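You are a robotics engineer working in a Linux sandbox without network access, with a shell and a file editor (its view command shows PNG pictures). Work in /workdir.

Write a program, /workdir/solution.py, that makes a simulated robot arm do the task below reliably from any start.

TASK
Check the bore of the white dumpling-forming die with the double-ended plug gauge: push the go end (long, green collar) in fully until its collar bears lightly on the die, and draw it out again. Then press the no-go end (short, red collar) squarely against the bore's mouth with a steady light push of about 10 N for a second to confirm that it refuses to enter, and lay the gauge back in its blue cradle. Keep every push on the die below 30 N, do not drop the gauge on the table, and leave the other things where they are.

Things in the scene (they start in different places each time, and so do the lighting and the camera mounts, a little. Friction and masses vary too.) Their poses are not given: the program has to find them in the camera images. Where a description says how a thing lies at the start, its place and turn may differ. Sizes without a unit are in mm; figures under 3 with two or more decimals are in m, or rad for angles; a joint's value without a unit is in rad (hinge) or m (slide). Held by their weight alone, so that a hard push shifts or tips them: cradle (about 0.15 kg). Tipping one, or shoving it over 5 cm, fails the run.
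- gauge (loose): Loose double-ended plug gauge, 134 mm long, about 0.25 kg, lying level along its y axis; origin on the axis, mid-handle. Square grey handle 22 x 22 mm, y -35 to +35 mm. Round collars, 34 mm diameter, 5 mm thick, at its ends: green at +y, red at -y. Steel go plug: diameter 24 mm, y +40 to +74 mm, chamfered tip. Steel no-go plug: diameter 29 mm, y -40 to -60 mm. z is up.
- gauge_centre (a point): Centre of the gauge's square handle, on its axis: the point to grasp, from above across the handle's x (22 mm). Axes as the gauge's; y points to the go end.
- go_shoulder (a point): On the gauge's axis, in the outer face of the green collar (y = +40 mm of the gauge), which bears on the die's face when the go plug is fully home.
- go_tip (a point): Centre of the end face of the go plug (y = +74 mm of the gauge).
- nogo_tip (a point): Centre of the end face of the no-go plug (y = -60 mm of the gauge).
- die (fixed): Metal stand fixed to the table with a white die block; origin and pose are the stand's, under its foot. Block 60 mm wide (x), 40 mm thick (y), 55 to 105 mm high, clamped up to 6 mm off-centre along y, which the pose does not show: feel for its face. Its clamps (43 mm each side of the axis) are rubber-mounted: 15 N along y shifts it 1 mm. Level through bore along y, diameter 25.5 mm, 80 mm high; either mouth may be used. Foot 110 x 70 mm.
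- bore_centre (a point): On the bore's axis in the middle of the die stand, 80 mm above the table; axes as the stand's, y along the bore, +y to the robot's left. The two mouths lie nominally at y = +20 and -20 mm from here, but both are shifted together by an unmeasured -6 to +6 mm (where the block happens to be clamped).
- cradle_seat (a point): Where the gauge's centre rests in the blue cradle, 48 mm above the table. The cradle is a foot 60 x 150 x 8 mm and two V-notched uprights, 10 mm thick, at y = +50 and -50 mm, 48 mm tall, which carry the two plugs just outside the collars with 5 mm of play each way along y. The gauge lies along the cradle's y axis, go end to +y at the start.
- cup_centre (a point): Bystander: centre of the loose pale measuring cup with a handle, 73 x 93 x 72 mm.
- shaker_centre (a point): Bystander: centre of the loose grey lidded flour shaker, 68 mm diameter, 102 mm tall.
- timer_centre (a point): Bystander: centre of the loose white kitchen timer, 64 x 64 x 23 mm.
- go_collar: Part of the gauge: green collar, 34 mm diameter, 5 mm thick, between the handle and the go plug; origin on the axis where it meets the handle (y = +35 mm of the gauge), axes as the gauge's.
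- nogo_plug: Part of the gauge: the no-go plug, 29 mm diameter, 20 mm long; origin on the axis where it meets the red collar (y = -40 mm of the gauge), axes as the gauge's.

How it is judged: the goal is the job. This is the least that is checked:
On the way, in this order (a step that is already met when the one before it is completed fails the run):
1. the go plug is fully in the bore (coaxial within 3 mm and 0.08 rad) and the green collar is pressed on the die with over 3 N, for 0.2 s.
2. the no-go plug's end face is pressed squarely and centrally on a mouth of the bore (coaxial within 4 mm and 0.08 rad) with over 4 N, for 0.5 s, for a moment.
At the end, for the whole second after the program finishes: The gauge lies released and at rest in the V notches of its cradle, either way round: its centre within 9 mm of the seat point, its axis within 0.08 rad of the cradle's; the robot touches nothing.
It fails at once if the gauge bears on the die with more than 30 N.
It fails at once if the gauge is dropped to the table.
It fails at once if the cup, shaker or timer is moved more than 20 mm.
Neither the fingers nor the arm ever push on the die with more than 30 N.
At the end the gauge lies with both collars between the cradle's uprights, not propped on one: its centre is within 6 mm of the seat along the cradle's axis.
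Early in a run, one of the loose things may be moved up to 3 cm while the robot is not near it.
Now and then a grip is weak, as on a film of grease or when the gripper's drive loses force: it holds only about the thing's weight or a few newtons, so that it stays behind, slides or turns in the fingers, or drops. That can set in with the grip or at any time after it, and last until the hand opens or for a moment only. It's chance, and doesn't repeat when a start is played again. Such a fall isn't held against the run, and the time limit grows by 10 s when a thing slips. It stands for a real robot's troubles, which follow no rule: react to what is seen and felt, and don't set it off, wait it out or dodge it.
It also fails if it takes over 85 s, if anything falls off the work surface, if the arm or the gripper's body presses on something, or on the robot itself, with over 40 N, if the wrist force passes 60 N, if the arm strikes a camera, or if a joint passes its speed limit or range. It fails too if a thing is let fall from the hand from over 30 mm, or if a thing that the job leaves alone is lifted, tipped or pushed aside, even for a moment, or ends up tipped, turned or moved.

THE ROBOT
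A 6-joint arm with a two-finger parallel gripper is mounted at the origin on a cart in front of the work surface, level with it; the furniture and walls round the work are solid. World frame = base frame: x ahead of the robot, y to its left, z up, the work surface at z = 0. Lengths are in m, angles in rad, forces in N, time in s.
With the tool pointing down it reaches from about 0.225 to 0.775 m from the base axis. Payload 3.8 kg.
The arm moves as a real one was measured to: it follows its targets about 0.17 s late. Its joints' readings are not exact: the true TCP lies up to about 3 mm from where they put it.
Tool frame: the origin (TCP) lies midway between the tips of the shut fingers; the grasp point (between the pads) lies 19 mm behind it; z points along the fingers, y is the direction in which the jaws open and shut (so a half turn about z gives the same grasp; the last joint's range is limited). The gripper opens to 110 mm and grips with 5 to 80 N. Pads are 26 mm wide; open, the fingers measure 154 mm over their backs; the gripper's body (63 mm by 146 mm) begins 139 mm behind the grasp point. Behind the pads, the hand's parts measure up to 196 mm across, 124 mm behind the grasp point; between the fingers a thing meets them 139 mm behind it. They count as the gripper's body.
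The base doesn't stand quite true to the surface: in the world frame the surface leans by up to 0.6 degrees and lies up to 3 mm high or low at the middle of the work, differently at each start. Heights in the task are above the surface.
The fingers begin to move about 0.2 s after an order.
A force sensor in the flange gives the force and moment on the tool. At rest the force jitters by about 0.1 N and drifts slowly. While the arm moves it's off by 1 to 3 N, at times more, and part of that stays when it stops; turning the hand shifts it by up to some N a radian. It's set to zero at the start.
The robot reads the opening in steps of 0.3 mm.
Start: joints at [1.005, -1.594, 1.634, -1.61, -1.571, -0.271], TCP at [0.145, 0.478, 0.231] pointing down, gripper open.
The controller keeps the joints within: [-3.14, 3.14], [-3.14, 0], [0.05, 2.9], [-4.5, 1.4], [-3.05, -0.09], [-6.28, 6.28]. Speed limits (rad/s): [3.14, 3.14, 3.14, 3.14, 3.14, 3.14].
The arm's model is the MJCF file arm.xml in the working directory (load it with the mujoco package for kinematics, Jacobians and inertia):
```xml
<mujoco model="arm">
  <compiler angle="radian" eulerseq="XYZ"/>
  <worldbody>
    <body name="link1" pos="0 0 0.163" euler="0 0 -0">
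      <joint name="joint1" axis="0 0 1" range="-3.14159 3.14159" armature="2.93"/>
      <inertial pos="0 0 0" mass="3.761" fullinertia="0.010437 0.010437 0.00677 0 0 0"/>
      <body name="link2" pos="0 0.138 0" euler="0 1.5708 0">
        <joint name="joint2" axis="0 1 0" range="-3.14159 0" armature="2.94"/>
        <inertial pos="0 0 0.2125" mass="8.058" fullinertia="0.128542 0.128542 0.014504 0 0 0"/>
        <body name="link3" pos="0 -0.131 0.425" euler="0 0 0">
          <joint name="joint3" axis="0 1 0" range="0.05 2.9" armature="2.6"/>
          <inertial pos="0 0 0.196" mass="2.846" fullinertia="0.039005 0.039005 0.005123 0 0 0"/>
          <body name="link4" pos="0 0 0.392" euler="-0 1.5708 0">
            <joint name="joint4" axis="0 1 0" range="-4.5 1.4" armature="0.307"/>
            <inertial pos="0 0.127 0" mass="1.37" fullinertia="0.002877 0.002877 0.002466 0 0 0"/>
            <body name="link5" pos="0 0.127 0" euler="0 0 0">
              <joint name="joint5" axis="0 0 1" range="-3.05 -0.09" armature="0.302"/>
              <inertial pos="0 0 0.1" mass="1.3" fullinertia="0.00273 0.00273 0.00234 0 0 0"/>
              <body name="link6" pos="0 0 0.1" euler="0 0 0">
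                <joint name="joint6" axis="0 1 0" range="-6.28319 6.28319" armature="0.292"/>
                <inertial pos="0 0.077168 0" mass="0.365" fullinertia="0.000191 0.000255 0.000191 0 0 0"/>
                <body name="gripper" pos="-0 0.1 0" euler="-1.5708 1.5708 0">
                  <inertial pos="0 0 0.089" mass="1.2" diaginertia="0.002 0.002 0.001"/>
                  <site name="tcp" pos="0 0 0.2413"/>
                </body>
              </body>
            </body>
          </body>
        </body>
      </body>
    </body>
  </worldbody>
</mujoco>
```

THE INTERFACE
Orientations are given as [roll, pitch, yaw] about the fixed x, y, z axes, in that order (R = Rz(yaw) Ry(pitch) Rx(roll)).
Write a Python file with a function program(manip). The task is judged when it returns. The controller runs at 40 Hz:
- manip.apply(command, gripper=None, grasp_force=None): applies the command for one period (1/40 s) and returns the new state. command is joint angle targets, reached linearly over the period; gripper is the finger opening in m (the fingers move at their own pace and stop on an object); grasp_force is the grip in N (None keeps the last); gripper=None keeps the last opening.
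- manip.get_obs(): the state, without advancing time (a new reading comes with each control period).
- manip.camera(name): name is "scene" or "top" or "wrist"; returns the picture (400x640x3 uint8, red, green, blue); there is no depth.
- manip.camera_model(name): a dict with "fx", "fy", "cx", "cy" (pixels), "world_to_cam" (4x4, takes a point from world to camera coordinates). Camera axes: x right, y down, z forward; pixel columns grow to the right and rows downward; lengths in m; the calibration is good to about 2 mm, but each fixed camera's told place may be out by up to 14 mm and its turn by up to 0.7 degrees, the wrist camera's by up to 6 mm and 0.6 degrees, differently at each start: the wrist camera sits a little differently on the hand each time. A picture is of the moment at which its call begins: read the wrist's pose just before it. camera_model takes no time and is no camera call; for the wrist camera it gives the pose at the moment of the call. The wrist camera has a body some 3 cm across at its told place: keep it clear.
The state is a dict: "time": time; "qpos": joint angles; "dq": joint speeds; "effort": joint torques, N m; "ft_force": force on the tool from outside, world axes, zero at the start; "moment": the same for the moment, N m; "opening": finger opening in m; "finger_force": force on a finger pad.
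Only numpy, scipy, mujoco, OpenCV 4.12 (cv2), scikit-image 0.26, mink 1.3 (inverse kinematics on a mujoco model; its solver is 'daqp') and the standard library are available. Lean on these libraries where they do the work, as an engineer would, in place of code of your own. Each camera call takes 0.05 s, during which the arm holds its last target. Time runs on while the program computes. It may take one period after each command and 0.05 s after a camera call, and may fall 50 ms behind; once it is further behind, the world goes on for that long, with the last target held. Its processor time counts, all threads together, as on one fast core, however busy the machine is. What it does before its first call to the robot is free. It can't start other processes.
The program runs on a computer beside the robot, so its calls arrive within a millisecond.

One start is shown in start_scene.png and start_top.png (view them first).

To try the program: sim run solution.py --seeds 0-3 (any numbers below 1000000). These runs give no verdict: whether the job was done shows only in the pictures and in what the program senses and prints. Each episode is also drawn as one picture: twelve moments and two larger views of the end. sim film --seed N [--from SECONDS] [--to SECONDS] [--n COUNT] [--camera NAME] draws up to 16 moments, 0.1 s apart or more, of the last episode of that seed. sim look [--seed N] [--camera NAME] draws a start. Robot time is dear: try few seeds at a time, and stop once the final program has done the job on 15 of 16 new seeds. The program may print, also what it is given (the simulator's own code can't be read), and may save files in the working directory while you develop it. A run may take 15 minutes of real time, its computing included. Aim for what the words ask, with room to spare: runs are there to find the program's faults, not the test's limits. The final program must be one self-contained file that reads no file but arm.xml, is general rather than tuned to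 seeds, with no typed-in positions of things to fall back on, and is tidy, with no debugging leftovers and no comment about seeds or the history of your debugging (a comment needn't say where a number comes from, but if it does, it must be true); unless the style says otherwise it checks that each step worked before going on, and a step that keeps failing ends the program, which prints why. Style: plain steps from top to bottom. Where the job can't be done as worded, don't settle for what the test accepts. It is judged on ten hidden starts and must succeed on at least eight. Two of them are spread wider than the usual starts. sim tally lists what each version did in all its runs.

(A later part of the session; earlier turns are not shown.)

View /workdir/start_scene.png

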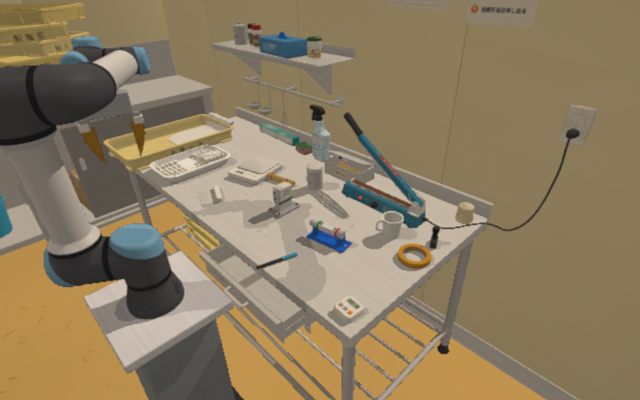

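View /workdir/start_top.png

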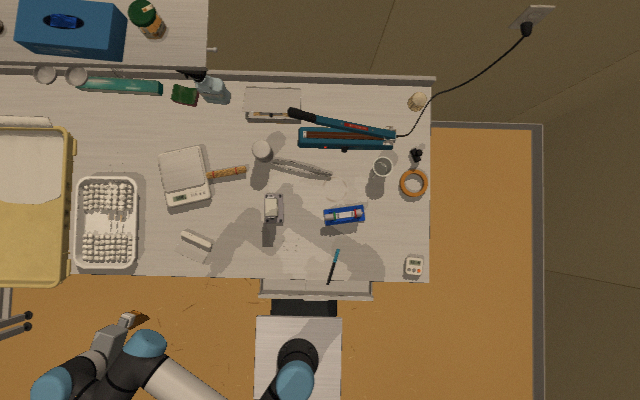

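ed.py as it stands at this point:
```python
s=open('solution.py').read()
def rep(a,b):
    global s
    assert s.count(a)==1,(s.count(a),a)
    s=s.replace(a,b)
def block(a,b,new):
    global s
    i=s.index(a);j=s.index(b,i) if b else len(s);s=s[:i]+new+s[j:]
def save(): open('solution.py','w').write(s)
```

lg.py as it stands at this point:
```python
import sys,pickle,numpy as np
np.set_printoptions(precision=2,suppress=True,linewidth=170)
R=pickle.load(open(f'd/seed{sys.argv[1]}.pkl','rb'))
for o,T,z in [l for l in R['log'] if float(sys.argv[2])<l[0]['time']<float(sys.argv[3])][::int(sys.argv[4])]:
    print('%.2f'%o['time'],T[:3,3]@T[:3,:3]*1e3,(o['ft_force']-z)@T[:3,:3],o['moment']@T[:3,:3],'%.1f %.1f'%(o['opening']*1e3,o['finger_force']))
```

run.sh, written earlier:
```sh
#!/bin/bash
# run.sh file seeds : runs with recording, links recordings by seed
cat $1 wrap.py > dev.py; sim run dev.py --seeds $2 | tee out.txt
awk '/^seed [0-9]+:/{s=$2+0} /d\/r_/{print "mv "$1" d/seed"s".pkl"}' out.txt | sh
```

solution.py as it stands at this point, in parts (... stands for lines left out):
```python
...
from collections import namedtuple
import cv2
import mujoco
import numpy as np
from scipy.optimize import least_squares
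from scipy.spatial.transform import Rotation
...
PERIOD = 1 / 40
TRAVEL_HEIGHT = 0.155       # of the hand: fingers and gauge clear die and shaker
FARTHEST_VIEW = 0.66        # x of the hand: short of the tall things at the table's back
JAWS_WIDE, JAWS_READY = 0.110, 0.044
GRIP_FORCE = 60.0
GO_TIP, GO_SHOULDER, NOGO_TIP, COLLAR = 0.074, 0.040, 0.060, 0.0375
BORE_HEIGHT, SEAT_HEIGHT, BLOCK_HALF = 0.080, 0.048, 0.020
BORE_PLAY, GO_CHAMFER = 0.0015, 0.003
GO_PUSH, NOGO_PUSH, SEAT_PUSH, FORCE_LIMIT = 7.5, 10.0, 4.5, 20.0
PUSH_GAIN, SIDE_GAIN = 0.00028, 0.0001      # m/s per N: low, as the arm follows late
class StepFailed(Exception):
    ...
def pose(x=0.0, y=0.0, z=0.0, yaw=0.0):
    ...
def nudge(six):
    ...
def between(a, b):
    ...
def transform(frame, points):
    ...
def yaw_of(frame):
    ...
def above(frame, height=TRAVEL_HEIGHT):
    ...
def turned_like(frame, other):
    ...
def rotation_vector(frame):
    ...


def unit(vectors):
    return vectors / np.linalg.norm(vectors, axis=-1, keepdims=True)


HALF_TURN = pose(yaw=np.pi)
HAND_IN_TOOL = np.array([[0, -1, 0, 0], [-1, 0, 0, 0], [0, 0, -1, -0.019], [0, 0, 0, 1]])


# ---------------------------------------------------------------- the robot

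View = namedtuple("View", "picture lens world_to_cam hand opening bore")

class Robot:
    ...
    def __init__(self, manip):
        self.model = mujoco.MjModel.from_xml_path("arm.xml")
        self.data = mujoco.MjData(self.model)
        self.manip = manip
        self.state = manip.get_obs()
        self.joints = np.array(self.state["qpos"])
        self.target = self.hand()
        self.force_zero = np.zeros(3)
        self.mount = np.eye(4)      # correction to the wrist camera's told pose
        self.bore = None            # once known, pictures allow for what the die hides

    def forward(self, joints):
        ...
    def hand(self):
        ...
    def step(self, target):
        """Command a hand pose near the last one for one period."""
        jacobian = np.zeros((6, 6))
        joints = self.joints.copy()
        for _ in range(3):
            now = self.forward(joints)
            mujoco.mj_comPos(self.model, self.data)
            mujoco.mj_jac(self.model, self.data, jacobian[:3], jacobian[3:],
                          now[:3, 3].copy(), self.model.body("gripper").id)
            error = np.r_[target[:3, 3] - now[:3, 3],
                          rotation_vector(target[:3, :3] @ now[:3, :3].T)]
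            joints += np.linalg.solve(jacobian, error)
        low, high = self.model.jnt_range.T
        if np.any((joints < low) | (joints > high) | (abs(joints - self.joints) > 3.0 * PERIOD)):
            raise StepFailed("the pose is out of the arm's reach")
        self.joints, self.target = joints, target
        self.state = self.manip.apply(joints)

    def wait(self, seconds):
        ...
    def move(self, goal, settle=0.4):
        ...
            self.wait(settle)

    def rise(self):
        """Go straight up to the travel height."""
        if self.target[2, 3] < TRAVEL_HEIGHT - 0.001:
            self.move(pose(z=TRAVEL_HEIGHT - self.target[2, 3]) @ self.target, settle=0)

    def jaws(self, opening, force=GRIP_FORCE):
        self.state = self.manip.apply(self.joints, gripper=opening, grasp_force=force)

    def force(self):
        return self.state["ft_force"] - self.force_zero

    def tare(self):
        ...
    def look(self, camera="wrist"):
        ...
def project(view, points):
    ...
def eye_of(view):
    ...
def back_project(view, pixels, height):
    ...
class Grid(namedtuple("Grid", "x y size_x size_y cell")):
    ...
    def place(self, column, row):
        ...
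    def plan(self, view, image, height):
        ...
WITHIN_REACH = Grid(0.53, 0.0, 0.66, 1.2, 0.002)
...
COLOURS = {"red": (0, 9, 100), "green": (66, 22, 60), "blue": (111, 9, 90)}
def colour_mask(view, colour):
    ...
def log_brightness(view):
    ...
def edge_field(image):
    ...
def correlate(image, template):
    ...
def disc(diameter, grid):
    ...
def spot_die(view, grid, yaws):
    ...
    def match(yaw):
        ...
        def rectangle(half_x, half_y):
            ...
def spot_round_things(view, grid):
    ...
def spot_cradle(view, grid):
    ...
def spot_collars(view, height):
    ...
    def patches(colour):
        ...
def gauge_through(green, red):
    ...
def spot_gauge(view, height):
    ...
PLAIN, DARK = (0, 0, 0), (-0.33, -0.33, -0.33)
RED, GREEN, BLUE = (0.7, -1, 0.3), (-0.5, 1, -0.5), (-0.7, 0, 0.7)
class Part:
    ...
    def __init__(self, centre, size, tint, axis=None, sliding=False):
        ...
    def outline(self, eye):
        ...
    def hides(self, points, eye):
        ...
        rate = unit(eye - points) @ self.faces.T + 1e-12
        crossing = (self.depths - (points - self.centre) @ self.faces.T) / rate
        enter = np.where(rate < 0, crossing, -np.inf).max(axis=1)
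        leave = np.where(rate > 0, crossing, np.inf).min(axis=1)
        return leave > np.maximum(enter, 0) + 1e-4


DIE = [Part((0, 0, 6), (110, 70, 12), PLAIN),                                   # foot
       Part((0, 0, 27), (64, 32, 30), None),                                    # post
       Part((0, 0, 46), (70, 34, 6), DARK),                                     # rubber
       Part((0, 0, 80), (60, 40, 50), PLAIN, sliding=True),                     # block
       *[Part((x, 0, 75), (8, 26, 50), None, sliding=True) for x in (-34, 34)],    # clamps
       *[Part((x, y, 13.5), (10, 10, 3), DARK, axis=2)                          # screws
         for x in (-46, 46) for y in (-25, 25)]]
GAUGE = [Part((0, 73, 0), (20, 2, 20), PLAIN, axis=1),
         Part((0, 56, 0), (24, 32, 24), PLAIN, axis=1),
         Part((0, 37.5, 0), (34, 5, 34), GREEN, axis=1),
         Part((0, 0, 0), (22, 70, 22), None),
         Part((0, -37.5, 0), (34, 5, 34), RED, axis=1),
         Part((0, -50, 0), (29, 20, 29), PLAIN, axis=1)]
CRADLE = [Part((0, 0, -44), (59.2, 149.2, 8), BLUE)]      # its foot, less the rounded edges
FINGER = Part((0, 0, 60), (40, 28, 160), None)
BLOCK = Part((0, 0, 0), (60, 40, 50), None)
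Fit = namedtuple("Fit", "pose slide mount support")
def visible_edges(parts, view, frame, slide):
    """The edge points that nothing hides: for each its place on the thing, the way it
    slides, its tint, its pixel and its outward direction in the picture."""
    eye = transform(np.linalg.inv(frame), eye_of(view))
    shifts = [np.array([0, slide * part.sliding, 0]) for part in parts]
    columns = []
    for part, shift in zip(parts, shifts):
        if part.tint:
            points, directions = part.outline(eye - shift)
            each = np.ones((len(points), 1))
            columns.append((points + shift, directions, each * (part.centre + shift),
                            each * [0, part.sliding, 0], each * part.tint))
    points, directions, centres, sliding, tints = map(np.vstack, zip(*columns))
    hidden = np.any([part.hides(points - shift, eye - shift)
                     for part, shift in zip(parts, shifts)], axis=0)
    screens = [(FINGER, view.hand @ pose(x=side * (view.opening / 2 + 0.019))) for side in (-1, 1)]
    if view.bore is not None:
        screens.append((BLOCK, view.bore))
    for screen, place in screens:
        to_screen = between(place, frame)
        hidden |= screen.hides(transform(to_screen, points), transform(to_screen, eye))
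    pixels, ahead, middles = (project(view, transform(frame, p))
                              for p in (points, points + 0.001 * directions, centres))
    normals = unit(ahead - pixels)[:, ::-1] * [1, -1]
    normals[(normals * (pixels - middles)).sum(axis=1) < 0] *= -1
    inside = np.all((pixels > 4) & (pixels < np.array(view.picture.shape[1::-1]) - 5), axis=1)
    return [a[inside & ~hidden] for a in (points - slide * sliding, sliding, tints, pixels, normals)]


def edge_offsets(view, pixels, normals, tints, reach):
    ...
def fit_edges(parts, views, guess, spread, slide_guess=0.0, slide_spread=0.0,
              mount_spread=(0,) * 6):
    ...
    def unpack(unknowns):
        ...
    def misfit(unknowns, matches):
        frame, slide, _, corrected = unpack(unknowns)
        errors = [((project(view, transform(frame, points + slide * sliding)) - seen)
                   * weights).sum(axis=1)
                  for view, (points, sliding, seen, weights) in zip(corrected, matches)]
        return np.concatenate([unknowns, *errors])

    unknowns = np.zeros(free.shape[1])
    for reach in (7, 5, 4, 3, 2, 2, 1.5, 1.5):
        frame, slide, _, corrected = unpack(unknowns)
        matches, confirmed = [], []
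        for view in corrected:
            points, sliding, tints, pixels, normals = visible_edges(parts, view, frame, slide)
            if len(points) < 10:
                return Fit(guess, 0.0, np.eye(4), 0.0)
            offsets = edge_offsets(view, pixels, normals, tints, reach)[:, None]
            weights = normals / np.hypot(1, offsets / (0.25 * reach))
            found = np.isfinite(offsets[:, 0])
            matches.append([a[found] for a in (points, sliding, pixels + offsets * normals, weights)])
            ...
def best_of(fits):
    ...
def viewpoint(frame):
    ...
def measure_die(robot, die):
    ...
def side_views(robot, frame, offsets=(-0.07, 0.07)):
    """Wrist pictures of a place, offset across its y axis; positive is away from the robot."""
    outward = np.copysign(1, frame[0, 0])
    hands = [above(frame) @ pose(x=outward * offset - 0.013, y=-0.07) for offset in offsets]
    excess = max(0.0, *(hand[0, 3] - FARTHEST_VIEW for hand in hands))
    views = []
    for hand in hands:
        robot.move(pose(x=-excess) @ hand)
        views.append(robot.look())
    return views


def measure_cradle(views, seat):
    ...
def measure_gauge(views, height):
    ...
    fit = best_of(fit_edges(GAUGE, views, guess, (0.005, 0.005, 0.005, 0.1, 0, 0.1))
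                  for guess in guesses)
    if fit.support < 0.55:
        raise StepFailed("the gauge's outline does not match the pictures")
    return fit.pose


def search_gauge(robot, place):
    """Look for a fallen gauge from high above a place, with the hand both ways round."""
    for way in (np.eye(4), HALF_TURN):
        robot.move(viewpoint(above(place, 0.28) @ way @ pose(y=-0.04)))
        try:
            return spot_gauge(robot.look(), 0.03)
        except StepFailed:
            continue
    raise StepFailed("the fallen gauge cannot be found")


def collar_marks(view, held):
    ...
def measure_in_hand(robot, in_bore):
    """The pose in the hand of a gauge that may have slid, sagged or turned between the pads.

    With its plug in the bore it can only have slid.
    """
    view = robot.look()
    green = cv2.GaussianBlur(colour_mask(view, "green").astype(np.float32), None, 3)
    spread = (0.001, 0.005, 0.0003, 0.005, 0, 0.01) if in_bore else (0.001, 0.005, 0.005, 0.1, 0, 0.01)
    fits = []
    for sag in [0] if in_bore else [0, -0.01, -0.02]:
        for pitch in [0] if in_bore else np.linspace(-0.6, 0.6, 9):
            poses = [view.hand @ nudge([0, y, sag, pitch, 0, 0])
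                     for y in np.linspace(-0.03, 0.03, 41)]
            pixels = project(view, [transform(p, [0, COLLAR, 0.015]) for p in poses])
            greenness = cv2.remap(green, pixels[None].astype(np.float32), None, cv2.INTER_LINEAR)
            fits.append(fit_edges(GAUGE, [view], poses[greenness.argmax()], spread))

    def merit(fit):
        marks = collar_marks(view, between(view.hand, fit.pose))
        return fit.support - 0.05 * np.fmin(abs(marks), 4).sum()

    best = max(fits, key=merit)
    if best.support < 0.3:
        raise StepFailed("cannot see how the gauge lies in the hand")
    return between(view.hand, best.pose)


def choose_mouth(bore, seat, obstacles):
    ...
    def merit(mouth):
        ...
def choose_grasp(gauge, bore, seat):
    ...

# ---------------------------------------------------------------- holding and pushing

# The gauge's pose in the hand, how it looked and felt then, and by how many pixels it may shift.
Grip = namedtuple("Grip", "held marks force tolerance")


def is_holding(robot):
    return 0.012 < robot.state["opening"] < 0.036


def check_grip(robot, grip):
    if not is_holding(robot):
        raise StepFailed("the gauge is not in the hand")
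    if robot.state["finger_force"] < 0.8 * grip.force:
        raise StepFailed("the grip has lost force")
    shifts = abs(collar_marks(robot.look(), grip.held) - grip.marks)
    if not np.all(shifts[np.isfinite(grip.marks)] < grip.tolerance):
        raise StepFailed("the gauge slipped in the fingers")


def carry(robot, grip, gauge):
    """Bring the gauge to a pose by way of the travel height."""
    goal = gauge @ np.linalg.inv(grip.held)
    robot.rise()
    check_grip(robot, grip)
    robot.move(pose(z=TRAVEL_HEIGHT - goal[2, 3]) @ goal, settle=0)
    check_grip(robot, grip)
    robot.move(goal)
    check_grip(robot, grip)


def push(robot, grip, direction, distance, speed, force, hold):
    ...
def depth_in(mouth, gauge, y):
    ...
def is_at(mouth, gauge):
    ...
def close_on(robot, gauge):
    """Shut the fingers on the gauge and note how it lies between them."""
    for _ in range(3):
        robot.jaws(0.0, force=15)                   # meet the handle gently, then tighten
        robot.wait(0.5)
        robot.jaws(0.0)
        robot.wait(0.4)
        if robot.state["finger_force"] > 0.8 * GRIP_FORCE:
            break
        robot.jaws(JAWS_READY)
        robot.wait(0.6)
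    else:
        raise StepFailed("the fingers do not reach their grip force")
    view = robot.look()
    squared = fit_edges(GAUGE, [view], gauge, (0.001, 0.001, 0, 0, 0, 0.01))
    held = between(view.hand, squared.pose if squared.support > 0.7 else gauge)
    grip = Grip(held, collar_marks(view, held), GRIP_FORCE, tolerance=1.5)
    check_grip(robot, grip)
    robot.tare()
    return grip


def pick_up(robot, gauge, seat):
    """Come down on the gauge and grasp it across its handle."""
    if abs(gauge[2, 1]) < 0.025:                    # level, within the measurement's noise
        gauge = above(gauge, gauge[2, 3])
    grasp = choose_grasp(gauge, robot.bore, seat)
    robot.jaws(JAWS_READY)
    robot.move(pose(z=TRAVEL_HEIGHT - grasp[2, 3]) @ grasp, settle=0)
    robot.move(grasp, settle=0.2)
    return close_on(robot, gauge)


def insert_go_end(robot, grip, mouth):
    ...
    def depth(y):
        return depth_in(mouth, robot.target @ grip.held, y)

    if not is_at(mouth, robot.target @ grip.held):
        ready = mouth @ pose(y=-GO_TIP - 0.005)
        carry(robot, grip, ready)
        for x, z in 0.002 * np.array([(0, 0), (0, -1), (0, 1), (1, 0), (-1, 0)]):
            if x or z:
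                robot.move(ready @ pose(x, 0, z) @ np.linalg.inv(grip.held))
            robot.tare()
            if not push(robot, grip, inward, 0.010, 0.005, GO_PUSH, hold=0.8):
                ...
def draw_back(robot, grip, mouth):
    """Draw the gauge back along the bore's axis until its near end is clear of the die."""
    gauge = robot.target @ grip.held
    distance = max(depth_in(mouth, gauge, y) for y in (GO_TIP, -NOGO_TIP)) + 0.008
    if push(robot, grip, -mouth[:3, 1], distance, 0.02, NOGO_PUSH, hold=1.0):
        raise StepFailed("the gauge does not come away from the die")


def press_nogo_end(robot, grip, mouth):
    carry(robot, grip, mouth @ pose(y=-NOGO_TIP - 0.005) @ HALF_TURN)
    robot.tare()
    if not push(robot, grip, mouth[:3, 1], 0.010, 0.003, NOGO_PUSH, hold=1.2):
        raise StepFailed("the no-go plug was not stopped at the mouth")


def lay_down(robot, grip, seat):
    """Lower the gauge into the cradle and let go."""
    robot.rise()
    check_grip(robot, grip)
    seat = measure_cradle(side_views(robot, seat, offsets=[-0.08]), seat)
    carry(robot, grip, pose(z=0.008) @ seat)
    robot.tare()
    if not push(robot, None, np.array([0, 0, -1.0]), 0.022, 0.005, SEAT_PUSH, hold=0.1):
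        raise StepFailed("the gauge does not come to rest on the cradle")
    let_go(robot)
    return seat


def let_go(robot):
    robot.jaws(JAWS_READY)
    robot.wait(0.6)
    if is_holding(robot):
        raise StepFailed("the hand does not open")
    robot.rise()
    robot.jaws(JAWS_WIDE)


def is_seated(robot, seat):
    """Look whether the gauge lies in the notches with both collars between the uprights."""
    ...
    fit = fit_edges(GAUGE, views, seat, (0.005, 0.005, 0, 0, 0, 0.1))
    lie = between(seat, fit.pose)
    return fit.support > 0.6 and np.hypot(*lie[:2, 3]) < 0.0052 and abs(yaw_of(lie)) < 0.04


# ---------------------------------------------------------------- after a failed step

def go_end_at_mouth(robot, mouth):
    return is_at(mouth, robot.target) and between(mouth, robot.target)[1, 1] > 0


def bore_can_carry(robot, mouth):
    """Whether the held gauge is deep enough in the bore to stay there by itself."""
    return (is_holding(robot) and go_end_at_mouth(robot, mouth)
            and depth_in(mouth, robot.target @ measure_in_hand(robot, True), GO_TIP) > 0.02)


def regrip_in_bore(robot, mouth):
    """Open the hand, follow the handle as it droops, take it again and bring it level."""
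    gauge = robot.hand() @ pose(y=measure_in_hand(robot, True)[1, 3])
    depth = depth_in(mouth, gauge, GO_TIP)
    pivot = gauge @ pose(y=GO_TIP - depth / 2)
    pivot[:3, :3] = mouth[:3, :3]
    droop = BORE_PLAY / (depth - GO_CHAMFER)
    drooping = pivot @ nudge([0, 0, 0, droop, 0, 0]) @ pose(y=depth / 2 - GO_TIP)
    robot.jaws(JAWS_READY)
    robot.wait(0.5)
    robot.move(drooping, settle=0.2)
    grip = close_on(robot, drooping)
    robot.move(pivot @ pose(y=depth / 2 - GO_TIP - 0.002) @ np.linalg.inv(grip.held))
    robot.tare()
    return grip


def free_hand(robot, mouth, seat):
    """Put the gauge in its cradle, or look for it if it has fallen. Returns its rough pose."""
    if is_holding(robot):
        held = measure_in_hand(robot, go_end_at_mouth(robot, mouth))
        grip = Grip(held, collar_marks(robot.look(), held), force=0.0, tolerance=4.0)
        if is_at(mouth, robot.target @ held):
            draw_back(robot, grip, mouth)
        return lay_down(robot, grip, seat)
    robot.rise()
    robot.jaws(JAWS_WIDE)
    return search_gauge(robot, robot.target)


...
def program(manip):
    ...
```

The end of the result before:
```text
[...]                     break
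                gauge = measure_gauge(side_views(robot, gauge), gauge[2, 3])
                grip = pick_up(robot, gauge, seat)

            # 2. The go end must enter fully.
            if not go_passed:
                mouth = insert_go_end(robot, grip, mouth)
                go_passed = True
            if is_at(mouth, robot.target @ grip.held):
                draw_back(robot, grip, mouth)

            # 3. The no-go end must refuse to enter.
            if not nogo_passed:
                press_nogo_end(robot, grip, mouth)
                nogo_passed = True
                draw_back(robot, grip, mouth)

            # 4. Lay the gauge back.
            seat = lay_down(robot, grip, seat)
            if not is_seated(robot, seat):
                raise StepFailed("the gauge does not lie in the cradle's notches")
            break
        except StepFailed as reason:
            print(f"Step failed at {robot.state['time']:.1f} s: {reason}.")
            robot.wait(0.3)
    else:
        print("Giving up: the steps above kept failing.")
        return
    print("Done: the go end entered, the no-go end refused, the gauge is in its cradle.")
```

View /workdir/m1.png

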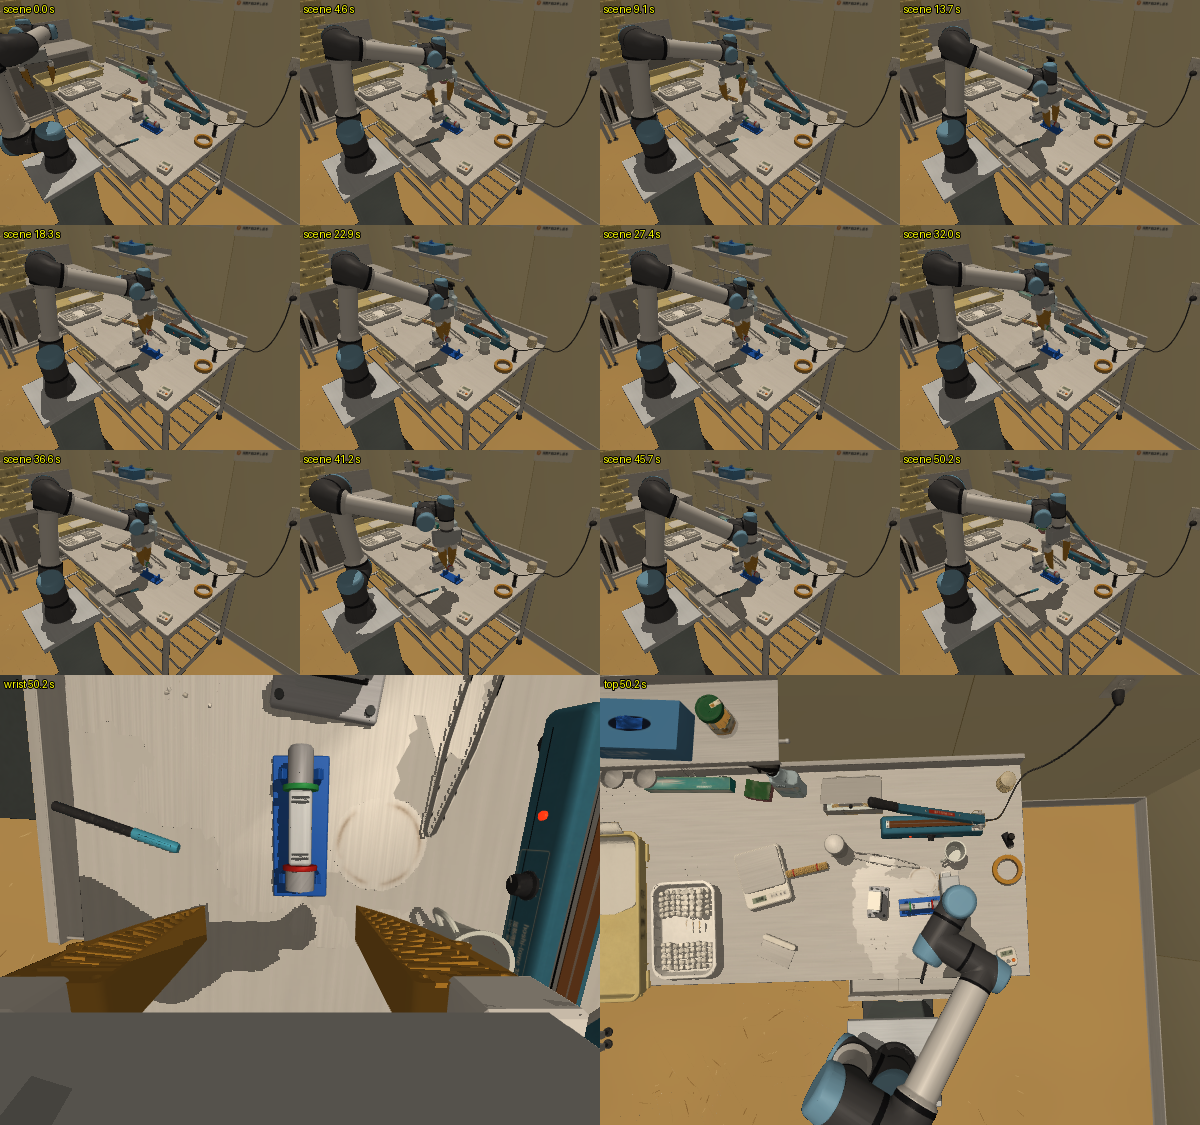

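```bash
cd /workdir; python - <<'E'
from ed import *
import ed
rep('''        self.joints, self.target = joints, target
        self.state = self.manip.apply(joints)
''','''        carrying = self.gripping and self.is_holding()
        self.joints, self.target = joints, target
        self.state = self.manip.apply(joints)
        if carrying and not self.is_holding():
            raise StepFailed("the gauge has left the fingers")
''')
rep('''    def jaws(self, opening, force=GRIP_FORCE):
''','''    def is_holding(self):
        return 0.012 < self.state["opening"] < 0.036

    def jaws(self, opening, force=GRIP_FORCE):
        self.gripping = opening == 0
''')
rep("        self.force_zero = np.zeros(3)\n","        self.force_zero = np.zeros(3)\n        self.gripping = False\n")
block("def is_holding(robot)","def check_grip","")
ed.s=ed.s.replace("is_holding(robot)","robot.is_holding()")
rep('''by way of the travel height."""''','''by way of the travel height, and tare the force there."""''')
rep("    robot.move(goal)\n    check_grip","    robot.move(goal)\n    robot.tare()\n    check_grip")
rep("np.linalg.inv(grip.held))\n            robot.tare()","np.linalg.inv(grip.held))\n                robot.tare()")
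rep("@ HALF_TURN)\n    robot.tare()\n","@ HALF_TURN)\n");rep("@ seat)\n    robot.tare()\n","@ seat)\n")
block("def search_gauge","        try:",'''def search_gauge(robot, places):
    """Look for a fallen gauge from high above each place in turn."""
    for place in places:
        robot.move(viewpoint(above(place, 0.28) @ pose(y=-0.04)))
''')
rep("search_gauge(robot, robot.target)","search_gauge(robot, [robot.target, robot.target @ HALF_TURN, mouth, seat])")
rep('''    robot.move(pose(z=TRAVEL_HEIGHT - grasp[2, 3]) @ grasp, settle=0)
''','''    robot.move(pose(z=TRAVEL_HEIGHT - grasp[2, 3]) @ grasp, settle=0.3)
    now = fit_edges(GAUGE, [robot.look()], gauge, (0.005, 0.005, 0, 0, 0, 0.1))
    if now.support < 0.45 or np.linalg.norm(between(gauge, now.pose)[:3, 3]) > 0.003:
        raise StepFailed("the gauge has moved since it was measured")
''')
rep('''def go_end_at_mouth(robot, mouth):
    return is_at(mouth, robot.target) and between(mouth, robot.target)[1, 1] > 0''','''def go_end_at_mouth(robot, mouth):
    return is_at(mouth, robot.target) and depth_in(mouth, robot.target, GO_TIP) > GO_CHAMFER''')
ed.s=ed.s.replace("go_end_at_mouth","go_end_in_bore")
rep("    hands = [above(frame) @ pose(x=outward * offset - 0.013, y=-0.07) for offset in offsets]","    hands = [above(frame) @ pose(x=outward * offset) @ CAMERA_OVERHEAD for offset in offsets]")
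rep("HAND_IN_TOOL = np","CAMERA_OVERHEAD = pose(-0.013, -0.07)       # shift of the hand that puts the camera in its place\nHAND_IN_TOOL = np")
rep("    spread = (0.001, 0.005, 0.0003, 0.005, 0, 0.01) if in_bore else (0.001, 0.005, 0.005, 0.1, 0, 0.01)","    sag_spread, pitch_spread = (0.0003, 0.005) if in_bore else (0.005, 0.1)\n    spread = (0.001, 0.005, sag_spread, pitch_spread, 0, 0.01)")
rep("    return [a[inside & ~hidden] for a in (points","    shown = inside & ~hidden\n    return [a[shown] for a in (points")
rep("            matches.append([a[found] for a in (points, sliding, pixels + offsets * normals, weights)])","            seen = pixels + offsets * normals\n            matches.append([a[found] for a in (points, sliding, seen, weights)])")
rep("def press_nogo_end(robot, grip, mouth):\n",'def press_nogo_end(robot, grip, mouth):\n    """Turn the gauge end for end and hold the no-go plug against the same mouth."""\n')
rep('''    let_go(robot)
    return seat


def let_go(robot):
''','')
rep('''    robot.jaws(JAWS_WIDE)


def is_seated''','''    robot.jaws(JAWS_WIDE)
    return seat


def is_seated''')
block("DIE = [Part","GAUGE = [",'''DIE = [Part((0, 0, 6), (110, 70, 12), PLAIN),                                       # foot
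       Part((0, 0, 27), (64, 32, 30), None),                                        # post
       Part((0, 0, 46), (70, 34, 6), DARK),                                         # rubber
       Part((0, 0, 80), (60, 40, 50), PLAIN, sliding=True),                         # block
       *[Part((x, 0, 75), (8, 26, 50), None, sliding=True) for x in (-34, 34)],     # clamps
       *[Part((x, y, 13.5), (10, 10, 3), DARK, axis=2)                              # screws
         for x in (-46, 46) for y in (-25, 25)]]
''')
save()
E
./run.sh solution.py 200-207 | grep -v "push False\|CRADLE\|drawn\|d/r_\|printed"; cp out.txt fin1.txt
```

```text
seed 200: ran (49.48 s, 1.53 s of it while the program computed)
  peaks (forces smoothed over 0.04 s; joint_speed as a share of its limit): {'wrist_N': 10.02, 'joint_speed': 0.81}
       bore [ 592.   156.7   78.4    1.8  -12.1 -160.4] [(-5.1, 0.96), (-5.0, 0.96), (1.8, 0.77), (4.2, 0.76)]
       gauge [ 512.2 -175.4   45.3    3.     0.   -99.6] [0.92, 0.92, 0.93, 0.92, 0.92]
     13.3 GAUGE [ 512.6 -175.1   45.3    0.     0.   -99.2] sup 0.95 cpu 0.01
     15.2 GAUGE [ 0.   0.5 -0.   0.   0.1  6.8] sup 0.83 cpu 0.01
     26.3 push True moved [-0.   5.6  0. ] peak [-1.2 -7.  -0.9] end [-1.1 -7.   0.8] marks [0.1 0.1]
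       mouth felt [-0.2  0.8 -0.4]
     37.3 push True moved [ 0.  -6.4  0. ] peak [-0.7 10.1  1.3] end [ 0.3 10.   0.9] marks [0.2 0.3]
     45.7 push True moved [-0.   0.  -7.6] peak [-2.3  1.5  8.3] end [-0.4  1.   5. ] marks [0. 0.]
     48.1 GAUGE [ 512.7 -175.4   44.7    0.     0.   -87.6] sup 0.93 cpu 0.02
    Done: the go end entered, the no-go end refused, the gauge is in its cradle.
seed 201: ran (49.1 s, 1.55 s of it while the program computed)
  peaks (forces smoothed over 0.04 s; joint_speed as a share of its limit): {'wrist_N': 10.01, 'joint_speed': 0.8}
       bore [482.6  87.   74.5  -1.3  -7.2  43.9] [(-4.5, 0.77), (-0.7, 0.81), (4.3, 0.92), (4.4, 0.92)]
       gauge [ 550.6 -221.7   40.4    2.5    0.1   30. ] [0.92, 0.92, 0.92, 0.92, 0.91]
     13.1 GAUGE [ 550.6 -221.7   40.4    0.     0.    31.2] sup 0.97 cpu 0.02
     15.1 GAUGE [ 0.   0.4 -0.   0.  -0.   6.2] sup 0.94 cpu 0.02
     26.3 push True moved [-0.   5.8 -0. ] peak [ 1.1 -7.2 -1.6] end [-0.3 -7.  -1. ] marks [0.1 0.1]
       mouth felt [-0.2  1.2 -0.3]
     36.9 push True moved [ 0.1 -5.8 -0. ] peak [ 1.5 10.1 -1.2] end [ 1.3 10.  -0.9] marks [0.3 0.1]
     45.3 push True moved [-0.1  0.  -7.8] peak [-2.7  1.7  8.2] end [-1.3  0.4  5.6] marks [0. 0.]
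     47.8 GAUGE [ 551.1 -223.1   40.     0.     0.    36.2] sup 0.93 cpu 0.01
    Done: the go end entered, the no-go end refused, the gauge is in its cradle.
seed 202: ran (48.13 s, 1.5 s of it while the program computed)
  peaks (forces smoothed over 0.04 s; joint_speed as a share of its limit): {'wrist_N': 9.51, 'joint_speed': 0.79}
       bore [ 544.6 -207.8   74.6    2.6    1.    93. ] [(-3.2, 0.95), (-3.1, 0.95), (0.2, 0.83), (5.3, 0.77)]
       gauge [608.1 193.9  42.8  -1.5  -0.  266.9] [0.91, 0.91, 0.91, 0.91, 0.91]
     13.0 GAUGE [608.  194.1  42.8   0.    0.  268.3] sup 0.93 cpu 0.02
     15.0 GAUGE [ 0.3  0.6 -0.   0.   0.   7.5] sup 0.87 cpu 0.02
     26.7 push True moved [-0.  5.  0.] peak [ 0.8 -6.9  1.7] end [ 0.7 -6.8  1.2] marks [0.5 0.1]
       mouth felt [ 0.1  0.3 -0.4]
     37.5 push True moved [ 0.  -6.5  0.1] peak [-1.4  9.7  2. ] end [-1.2  9.4  1.6] marks [0.3 0.1]
     44.4 push True moved [-0.   0.  -8.1] peak [-1.5 -0.9  6. ] end [-1.5 -0.   6. ] marks [0. 0.]
     46.8 GAUGE [609.5 191.7  42.4   0.    0.  276.3] sup 0.96 cpu 0.02
    Done: the go end entered, the no-go end refused, the gauge is in its cradle.
seed 203: ran (49.26 s, 1.53 s of it while the program computed)
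  peaks (forces smoothed over 0.04 s; joint_speed as a share of its limit): {'wrist_N': 8.88, 'joint_speed': 0.79}
       bore [ 587.3   55.1   74.4   -5.6   -6.6 -134.7] [(-4.9, 0.71), (1.8, 0.86), (2.7, 0.95), (2.8, 0.96)]
       gauge [ 602.3 -190.8   43.2   -1.9   -0.   -48. ] [0.94, 0.94, 0.94, 0.93, 0.93]
     13.0 GAUGE [ 602.6 -190.4   43.2    0.     0.   -47.2] sup 0.89 cpu 0.02
     15.0 GAUGE [ 0.1  0.6 -0.   0.   0.1  6.4] sup 0.82 cpu 0.01
     26.1 push True moved [-0.   5.4 -0. ] peak [ 0.9 -7.3 -1.1] end [-0.1 -7.  -0.8] marks [0.2 0.2]
       mouth felt [-0.1  0.8 -0.3]
     37.0 push True moved [ 0.1 -6.1  0. ] peak [1.4 9.8 1.2] end [1.2 9.5 0.8] marks [0.4 0.3]
     45.5 push True moved [-0.1 -0.  -8.2] peak [-2.9 -1.1  7.5] end [-1.2 -0.1  5.5] marks [0. 0.]
     47.9 GAUGE [ 602.5 -190.7   43.2    0.     0.   -38.2] sup 0.94 cpu 0.02
    Done: the go end entered, the no-go end refused, the gauge is in its cradle.
seed 204: ran (49.0 s, 1.52 s of it while the program computed)
  peaks (forces smoothed over 0.04 s; joint_speed as a share of its limit): {'wrist_N': 9.09, 'joint_speed': 0.79}
       bore [ 500.2 -221.6   78.6    0.3   -2.8 -140.2] [(-6.1, 0.78), (-1.4, 0.79), (5.8, 0.97), (5.9, 0.95)]
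       gauge [ 472.1  227.8   48.4   10.2    0.  -185.4] [0.95, 0.95, 0.95, 0.95, 0.95]
     13.4 GAUGE [ 471.8  228.6   48.4    0.     0.  -183.2] sup 0.90 cpu 0.02
     15.3 GAUGE [ 0.1  0.7 -0.  -0.   0.   8.6] sup 0.90 cpu 0.02
     26.9 push True moved [-0.   5.1  0. ] peak [ 1.3 -7.1  1.6] end [ 1.  -7.1  1.1] marks [0.6 0.3]
       mouth felt [ 0.1  0.3 -0.3]
     37.8 push True moved [ 0.1 -6.1  0.1] peak [-1.2  9.9  1.7] end [-1.   9.9  1.4] marks [0.5 0.3]
     45.2 push True moved [-0.  -0.  -7.9] peak [-2.3 -1.6  9.8] end [-0.1 -0.3  5. ] marks [0. 0.]
     47.6 GAUGE [ 474.3  229.    48.1    0.     0.  -176.3] sup 0.95 cpu 0.02
    Done: the go end entered, the no-go end refused, the gauge is in its cradle.
seed 205: ran (48.68 s, 1.48 s of it while the program computed)
  peaks (forces smoothed over 0.04 s; joint_speed as a share of its limit): {'wrist_N': 9.51, 'joint_speed': 0.8}
       bore [ 610.8 -200.9   81.7   -1.3   -5.8 -156.8] [(-1.4, 0.93), (-1.4, 0.94), (-1.3, 0.94), (4.4, 0.77)]
       gauge [ 512.4  -43.4   49.6    3.     0.  -326.7] [0.92, 0.92, 0.92, 0.92, 0.92]
     13.1 GAUGE [ 512.5  -42.9   49.6    0.     0.  -325.6] sup 0.93 cpu 0.02
     15.0 GAUGE [ 0.1  0.6 -0.   0.   0.1  7.2] sup 0.85 cpu 0.01
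     26.8 push True moved [-0.  5. -0.] peak [ 0.7 -7.  -1.2] end [ 0.4 -7.   0.4] marks [0.1 0.2]
       mouth felt [ 0.2  0.1 -0.4]
     37.7 push True moved [ 0.  -6.7  0.1] peak [-0.7  9.9  1.6] end [-0.6  9.6  1.4] marks [0.1 0.2]
     44.9 push True moved [-0.  -0.  -7.6] peak [-2.7 -0.8  7.4] end [-1.3 -0.1  4.8] marks [0. 0.]
     47.3 GAUGE [ 512.9  -45.2   49.     0.     0.  -317.8] sup 0.92 cpu 0.02
    Done: the go end entered, the no-go end refused, the gauge is in its cradle.
seed 206: ran (61.19 s, 1.62 s of it while the program computed)
  peaks (forces smoothed over 0.04 s; joint_speed as a share of its limit): {'wrist_N': 10.2, 'joint_speed': 0.79}
       bore [509.4 -13.1  74.5  -2.2  -8.  -89.6] [(-7.1, 0.72), (1.5, 0.96), (1.6, 0.95), (1.6, 0.95)]
       gauge [ 550.7 -205.9   41.8   -2.8    0.   286.8] [0.89, 0.89, 0.89, 0.89, 0.89]
     13.0 GAUGE [ 550.6 -206.    41.8    0.     0.   291.9] sup 0.90 cpu 0.02
    Step failed at 18.7 s: the fingers do not reach their grip force.
       gauge [ 550.5 -205.8   41.9   -0.1    0.   288.5] [0.9, 0.9, 0.9, 0.9, 0.9]
     24.9 GAUGE [ 550.5 -206.1   41.9    0.     0.   293.6] sup 0.93 cpu 0.02
     26.9 GAUGE [-0.   0.5 -0.   0.   0.   2.8] sup 0.84 cpu 0.01
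     37.8 push True moved [-0.   5.5 -0.1] peak [-0.7 -7.  -2.4] end [-0.2 -6.8 -1.8] marks [0.1 0.3]
       mouth felt [-0.2  1.  -0.4]
     48.7 push True moved [ 0.  -6.3  0. ] peak [ 0.7 10.   1.4] end [-0.1  9.8  0.9] marks [0.1 0.3]
     57.4 push True moved [-0.   0.  -8.1] peak [-2.1  1.7  8.2] end [-0.8  0.4  5.1] marks [0. 0.]
     59.8 GAUGE [ 551.4 -208.8   41.9    0.     0.   297.8] sup 0.90 cpu 0.01
    Done: the go end entered, the no-go end refused, the gauge is in its cradle.
seed 207: ran (48.43 s, 1.5 s of it while the program computed)
  peaks (forces smoothed over 0.04 s; joint_speed as a share of its limit): {'wrist_N': 9.78, 'joint_speed': 0.8}
       bore [541.3  49.3  81.8  -6.5   5.3  36.7] [(-3.8, 0.74), (0.7, 0.89), (1.7, 0.98), (1.7, 0.98)]
       gauge [ 599.5 -126.1   49.     5.2   -0.  -171.2] [0.92, 0.92, 0.92, 0.92, 0.93]
     12.9 GAUGE [ 599.5 -125.7   49.     0.     0.  -172. ] sup 0.95 cpu 0.01
     14.8 GAUGE [ 0.1  0.6 -0.   0.   0.   5.9] sup 0.87 cpu 0.01
     25.6 push True moved [-0.   5.4 -0. ] peak [ 0.7 -7.  -1.2] end [ 0.4 -7.  -0.8] marks [0.4 0.2]
       mouth felt [-0.2  0.9 -0.3]
     36.5 push True moved [ 0.  -6.4  0. ] peak [ 1.1 10.1  1.2] end [0.7 9.9 0.4] marks [0.4 0.2]
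     44.7 push True moved [-0. -0. -8.] peak [-2.5  1.1  7.5] end [-1.2  0.4  5.3] marks [0. 0.]
     47.1 GAUGE [ 599.5 -127.8   48.7    0.     0.  -161.4] sup 0.94 cpu 0.02
    Done: the go end entered, the no-go end refused, the gauge is in its cradle.
8 run
```

```bash
cd /workdir; python lg.py 206 13.5 28 1 | awk '{k=$(NF-1)" "$NF; if(k!=p)print $1,k; p=k}' | tr '\n' ';'
```

```text
13.52 44.1 0.0;14.24 40.9 0.0;14.27 34.8 0.0;14.29 27.0 0.0;14.32 20.6 15.1;14.34 20.9 15.0;14.52 20.9 13.0;14.54 21.3 11.0;14.57 21.3 10.3;14.59 21.3 10.0;14.64 21.3 9.9;15.19 24.2 0.0;15.22 30.3 0.0;15.24 36.1 0.0;15.27 39.3 0.0;15.29 41.2 0.0;15.32 42.2 0.0;15.34 43.1 0.0;15.37 43.5 0.0;15.39 43.8 0.0;15.49 44.1 0.0;15.82 40.9 0.0;15.84 34.8 0.0;15.87 27.0 0.0;15.89 20.6 15.2;15.92 20.9 15.0;16.09 20.9 11.4;16.12 21.3 8.1;16.14 21.6 7.2;16.17 21.6 6.9;16.19 21.6 6.8;16.22 21.6 6.7;16.77 24.5 0.0;16.79 30.6 0.0;16.82 36.1 0.0;16.84 39.3 0.0;16.87 41.2 0.0;16.89 42.5 0.0;16.92 43.1 0.0;16.94 43.5 0.0;16.97 43.8 0.0;17.07 44.1 0.0;17.39 40.9 0.0;17.42 34.8 0.0;17.44 27.0 0.0;17.47 20.6 15.2;17.49 20.9 15.0;17.72 20.6 16.0;18.34 23.8 0.0;18.37 29.9 0.0;18.39 35.7 0.0;18.42 39.0 0.0;18.44 41.2 0.0;18.47 42.2 0.0;18.49 42.8 0.0;18.52 43.5 0.0;18.54 43.8 0.0;18.64 44.1 0.0;20.04 47.0 0.0;20.07 53.1 0.0;20.09 60.9 0.0;20.12 69.9 0.0;20.14 79.5 0.0;20.17 89.5 0.0;20.19 97.9 0.0;20.22 102.7 0.0;20.24 105.6 0.0;20.27 107.5 0.0;20.29 108.5 0.0;20.32 109.2 0.0;20.34 109.5 0.0;20.37 109.8 0.0;20.49 110.1 0.0;24.12 106.9 0.0;24.14 100.8 0.0;24.17 93.1 0.0;24.19 84.0 0.0;24.22 74.4 0.0;24.24 64.4 0.0;24.27 56.0 0.0;24.29 51.2 0.0;24.32 48.3 0.0;24.34 46.4 0.0;24.37 45.4 0.0;24.39 44.8 0.0;24.42 44.4 0.0;24.47 44.1 0.0;26.17 40.9 0.0;26.19 34.8 0.0;26.22 27.0 0.0;26.24 20.6 15.1;26.27 20.9 15.0;26.49 18.7 60.0;
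```

```bash
cd /workdir; sim run solution.py --seeds 208-215 | grep -v "printed\|drawn"; python -c "
import cv2,glob,numpy as np
T=[cv2.resize(cv2.imread(sorted(glob.glob(f'pics/film_*_{s}.png'))[-1])[675:],(560,210),interpolation=cv2.INTER_AREA) for s in range(200,216)]
T+=[T[0]*0]*2
cv2.imwrite('m1.png',np.vstack([np.hstack(T[i:i+3]) for i in range(0,18,3)]))"; sim tally
```

View /workdir/m1.png

```text
seed 208: ran (49.21 s, 1.51 s of it while the program computed)
  peaks (forces smoothed over 0.04 s; joint_speed as a share of its limit): {'wrist_N': 9.31, 'joint_speed': 0.8}
    Done: the go end entered, the no-go end refused, the gauge is in its cradle.
seed 209: ran (48.96 s, 1.51 s of it while the program computed)
  peaks (forces smoothed over 0.04 s; joint_speed as a share of its limit): {'wrist_N': 9.57, 'joint_speed': 0.79}
    Done: the go end entered, the no-go end refused, the gauge is in its cradle.
seed 210: ran (66.61 s, 2.31 s of it while the program computed)
  peaks (forces smoothed over 0.04 s; joint_speed as a share of its limit): {'wrist_N': 9.23, 'joint_speed': 0.79}
    Step failed at 18.0 s: the grip has lost force.
    Done: the go end entered, the no-go end refused, the gauge is in its cradle.
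seed 211: ran (48.98 s, 1.52 s of it while the program computed)
  peaks (forces smoothed over 0.04 s; joint_speed as a share of its limit): {'wrist_N': 9.35, 'joint_speed': 0.81}
    Done: the go end entered, the no-go end refused, the gauge is in its cradle.
seed 212: ran (49.36 s, 1.46 s of it while the program computed)
  peaks (forces smoothed over 0.04 s; joint_speed as a share of its limit): {'wrist_N': 10.58, 'joint_speed': 0.81}
    Done: the go end entered, the no-go end refused, the gauge is in its cradle.
seed 213: ran (50.94 s, 1.47 s of it while the program computed)
  peaks (forces smoothed over 0.04 s; joint_speed as a share of its limit): {'wrist_N': 10.07, 'joint_speed': 0.81}
    Done: the go end entered, the no-go end refused, the gauge is in its cradle.
seed 214: ran (49.67 s, 1.49 s of it while the program computed)
  peaks (forces smoothed over 0.04 s; joint_speed as a share of its limit): {'wrist_N': 9.91, 'joint_speed': 0.8}
    Done: the go end entered, the no-go end refused, the gauge is in its cradle.
seed 215: ran (48.39 s, 1.47 s of it while the program computed)
  peaks (forces smoothed over 0.04 s; joint_speed as a share of its limit): {'wrist_N': 9.33, 'joint_speed': 0.79}
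    Done: the go end entered, the no-go end refused, the gauge is in its cradle.
8 run
version 1, probe0.py: 2 runs, on seeds 0-1; peak wrist force 0 N, highest fall 0 mm, largest shift of a thing to be left alone 0 mm
version 2, probe1.py: 1 runs, on seeds 0; peak wrist force 1 N, highest fall 0 mm, largest shift of a thing to be left alone 0 mm
version 3, dev.py: 4 runs, on seeds 1,15,20,25; peak wrist force 4 N, highest fall 0 mm, largest shift of a thing to be left alone 0 mm
version 4, dev.py: 1 runs, on seeds 0; peak wrist force 10 N, highest fall 0 mm, largest shift of a thing to be left alone 0 mm
version 5, dev.py: 3 runs, on seeds 1-3; peak wrist force 10 N, highest fall 0 mm, largest shift of a thing to be left alone 0 mm
version 6, dev.py: 4 runs, on seeds 3-6; peak wrist force 71 N, highest fall 1 mm, largest shift of a thing to be left alone 0 mm
version 7, dev.py: 2 runs, on seeds 4,6; peak wrist force 9 N, highest fall 0 mm, largest shift of a thing to be left alone 0 mm
version 8, dev.py: 3 runs, on seeds 4,18,25; peak wrist force 10 N, highest fall 0 mm, largest shift of a thing to be left alone 0 mm
version 9, dev.py: 1 runs, on seeds 7; peak wrist force 9 N, highest fall 2 mm, largest shift of a thing to be left alone 0 mm
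version 10, dev.py: 6 runs, on seeds 100-105; peak wrist force 10 N, highest fall 0 mm, largest shift of a thing to be left alone 0 mm
version 11, dev.py: 8 runs, on seeds 200-207; peak wrist force 10 N, highest fall 0 mm, largest shift of a thing to be left alone 0 mm
version 12, solution.py as it stands: 8 runs, on seeds 208-215; peak wrist force 11 N, highest fall 0 mm, largest shift of a thing to be left alone 0 mm
```

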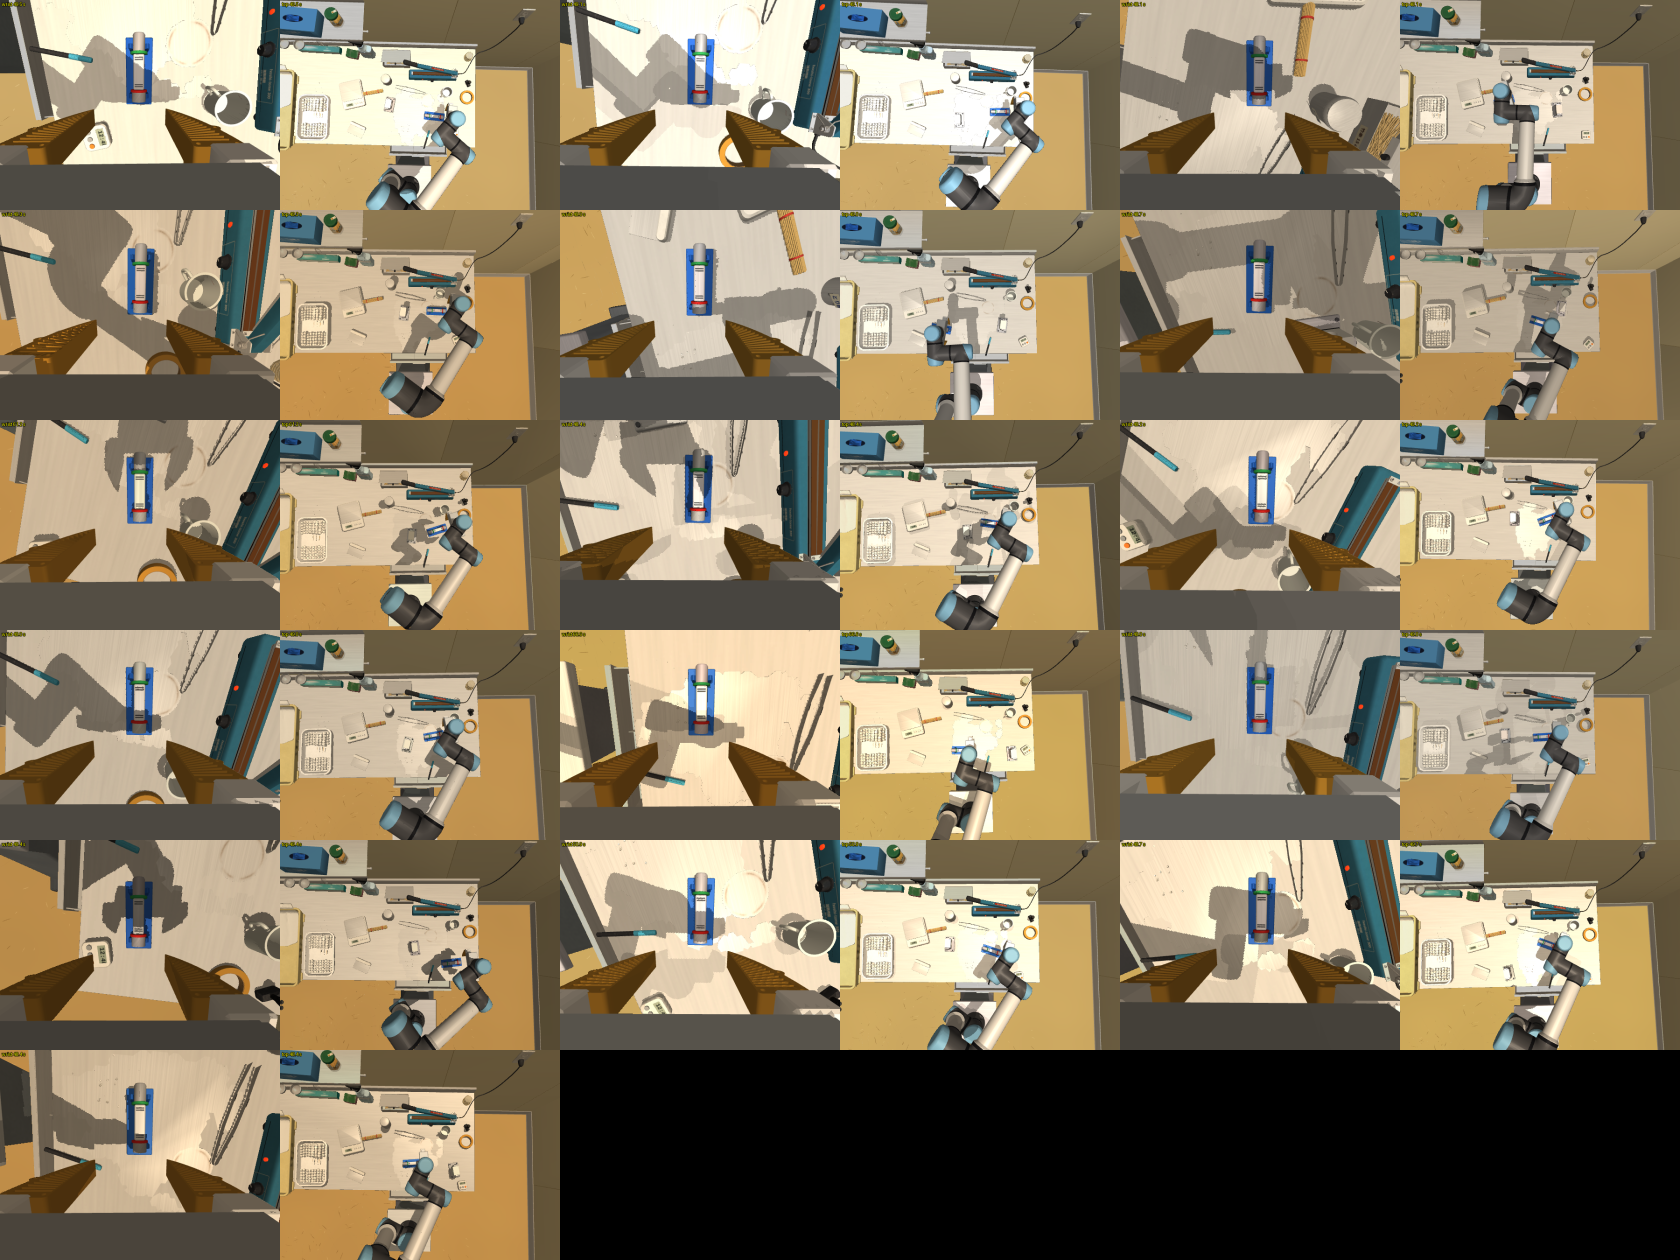

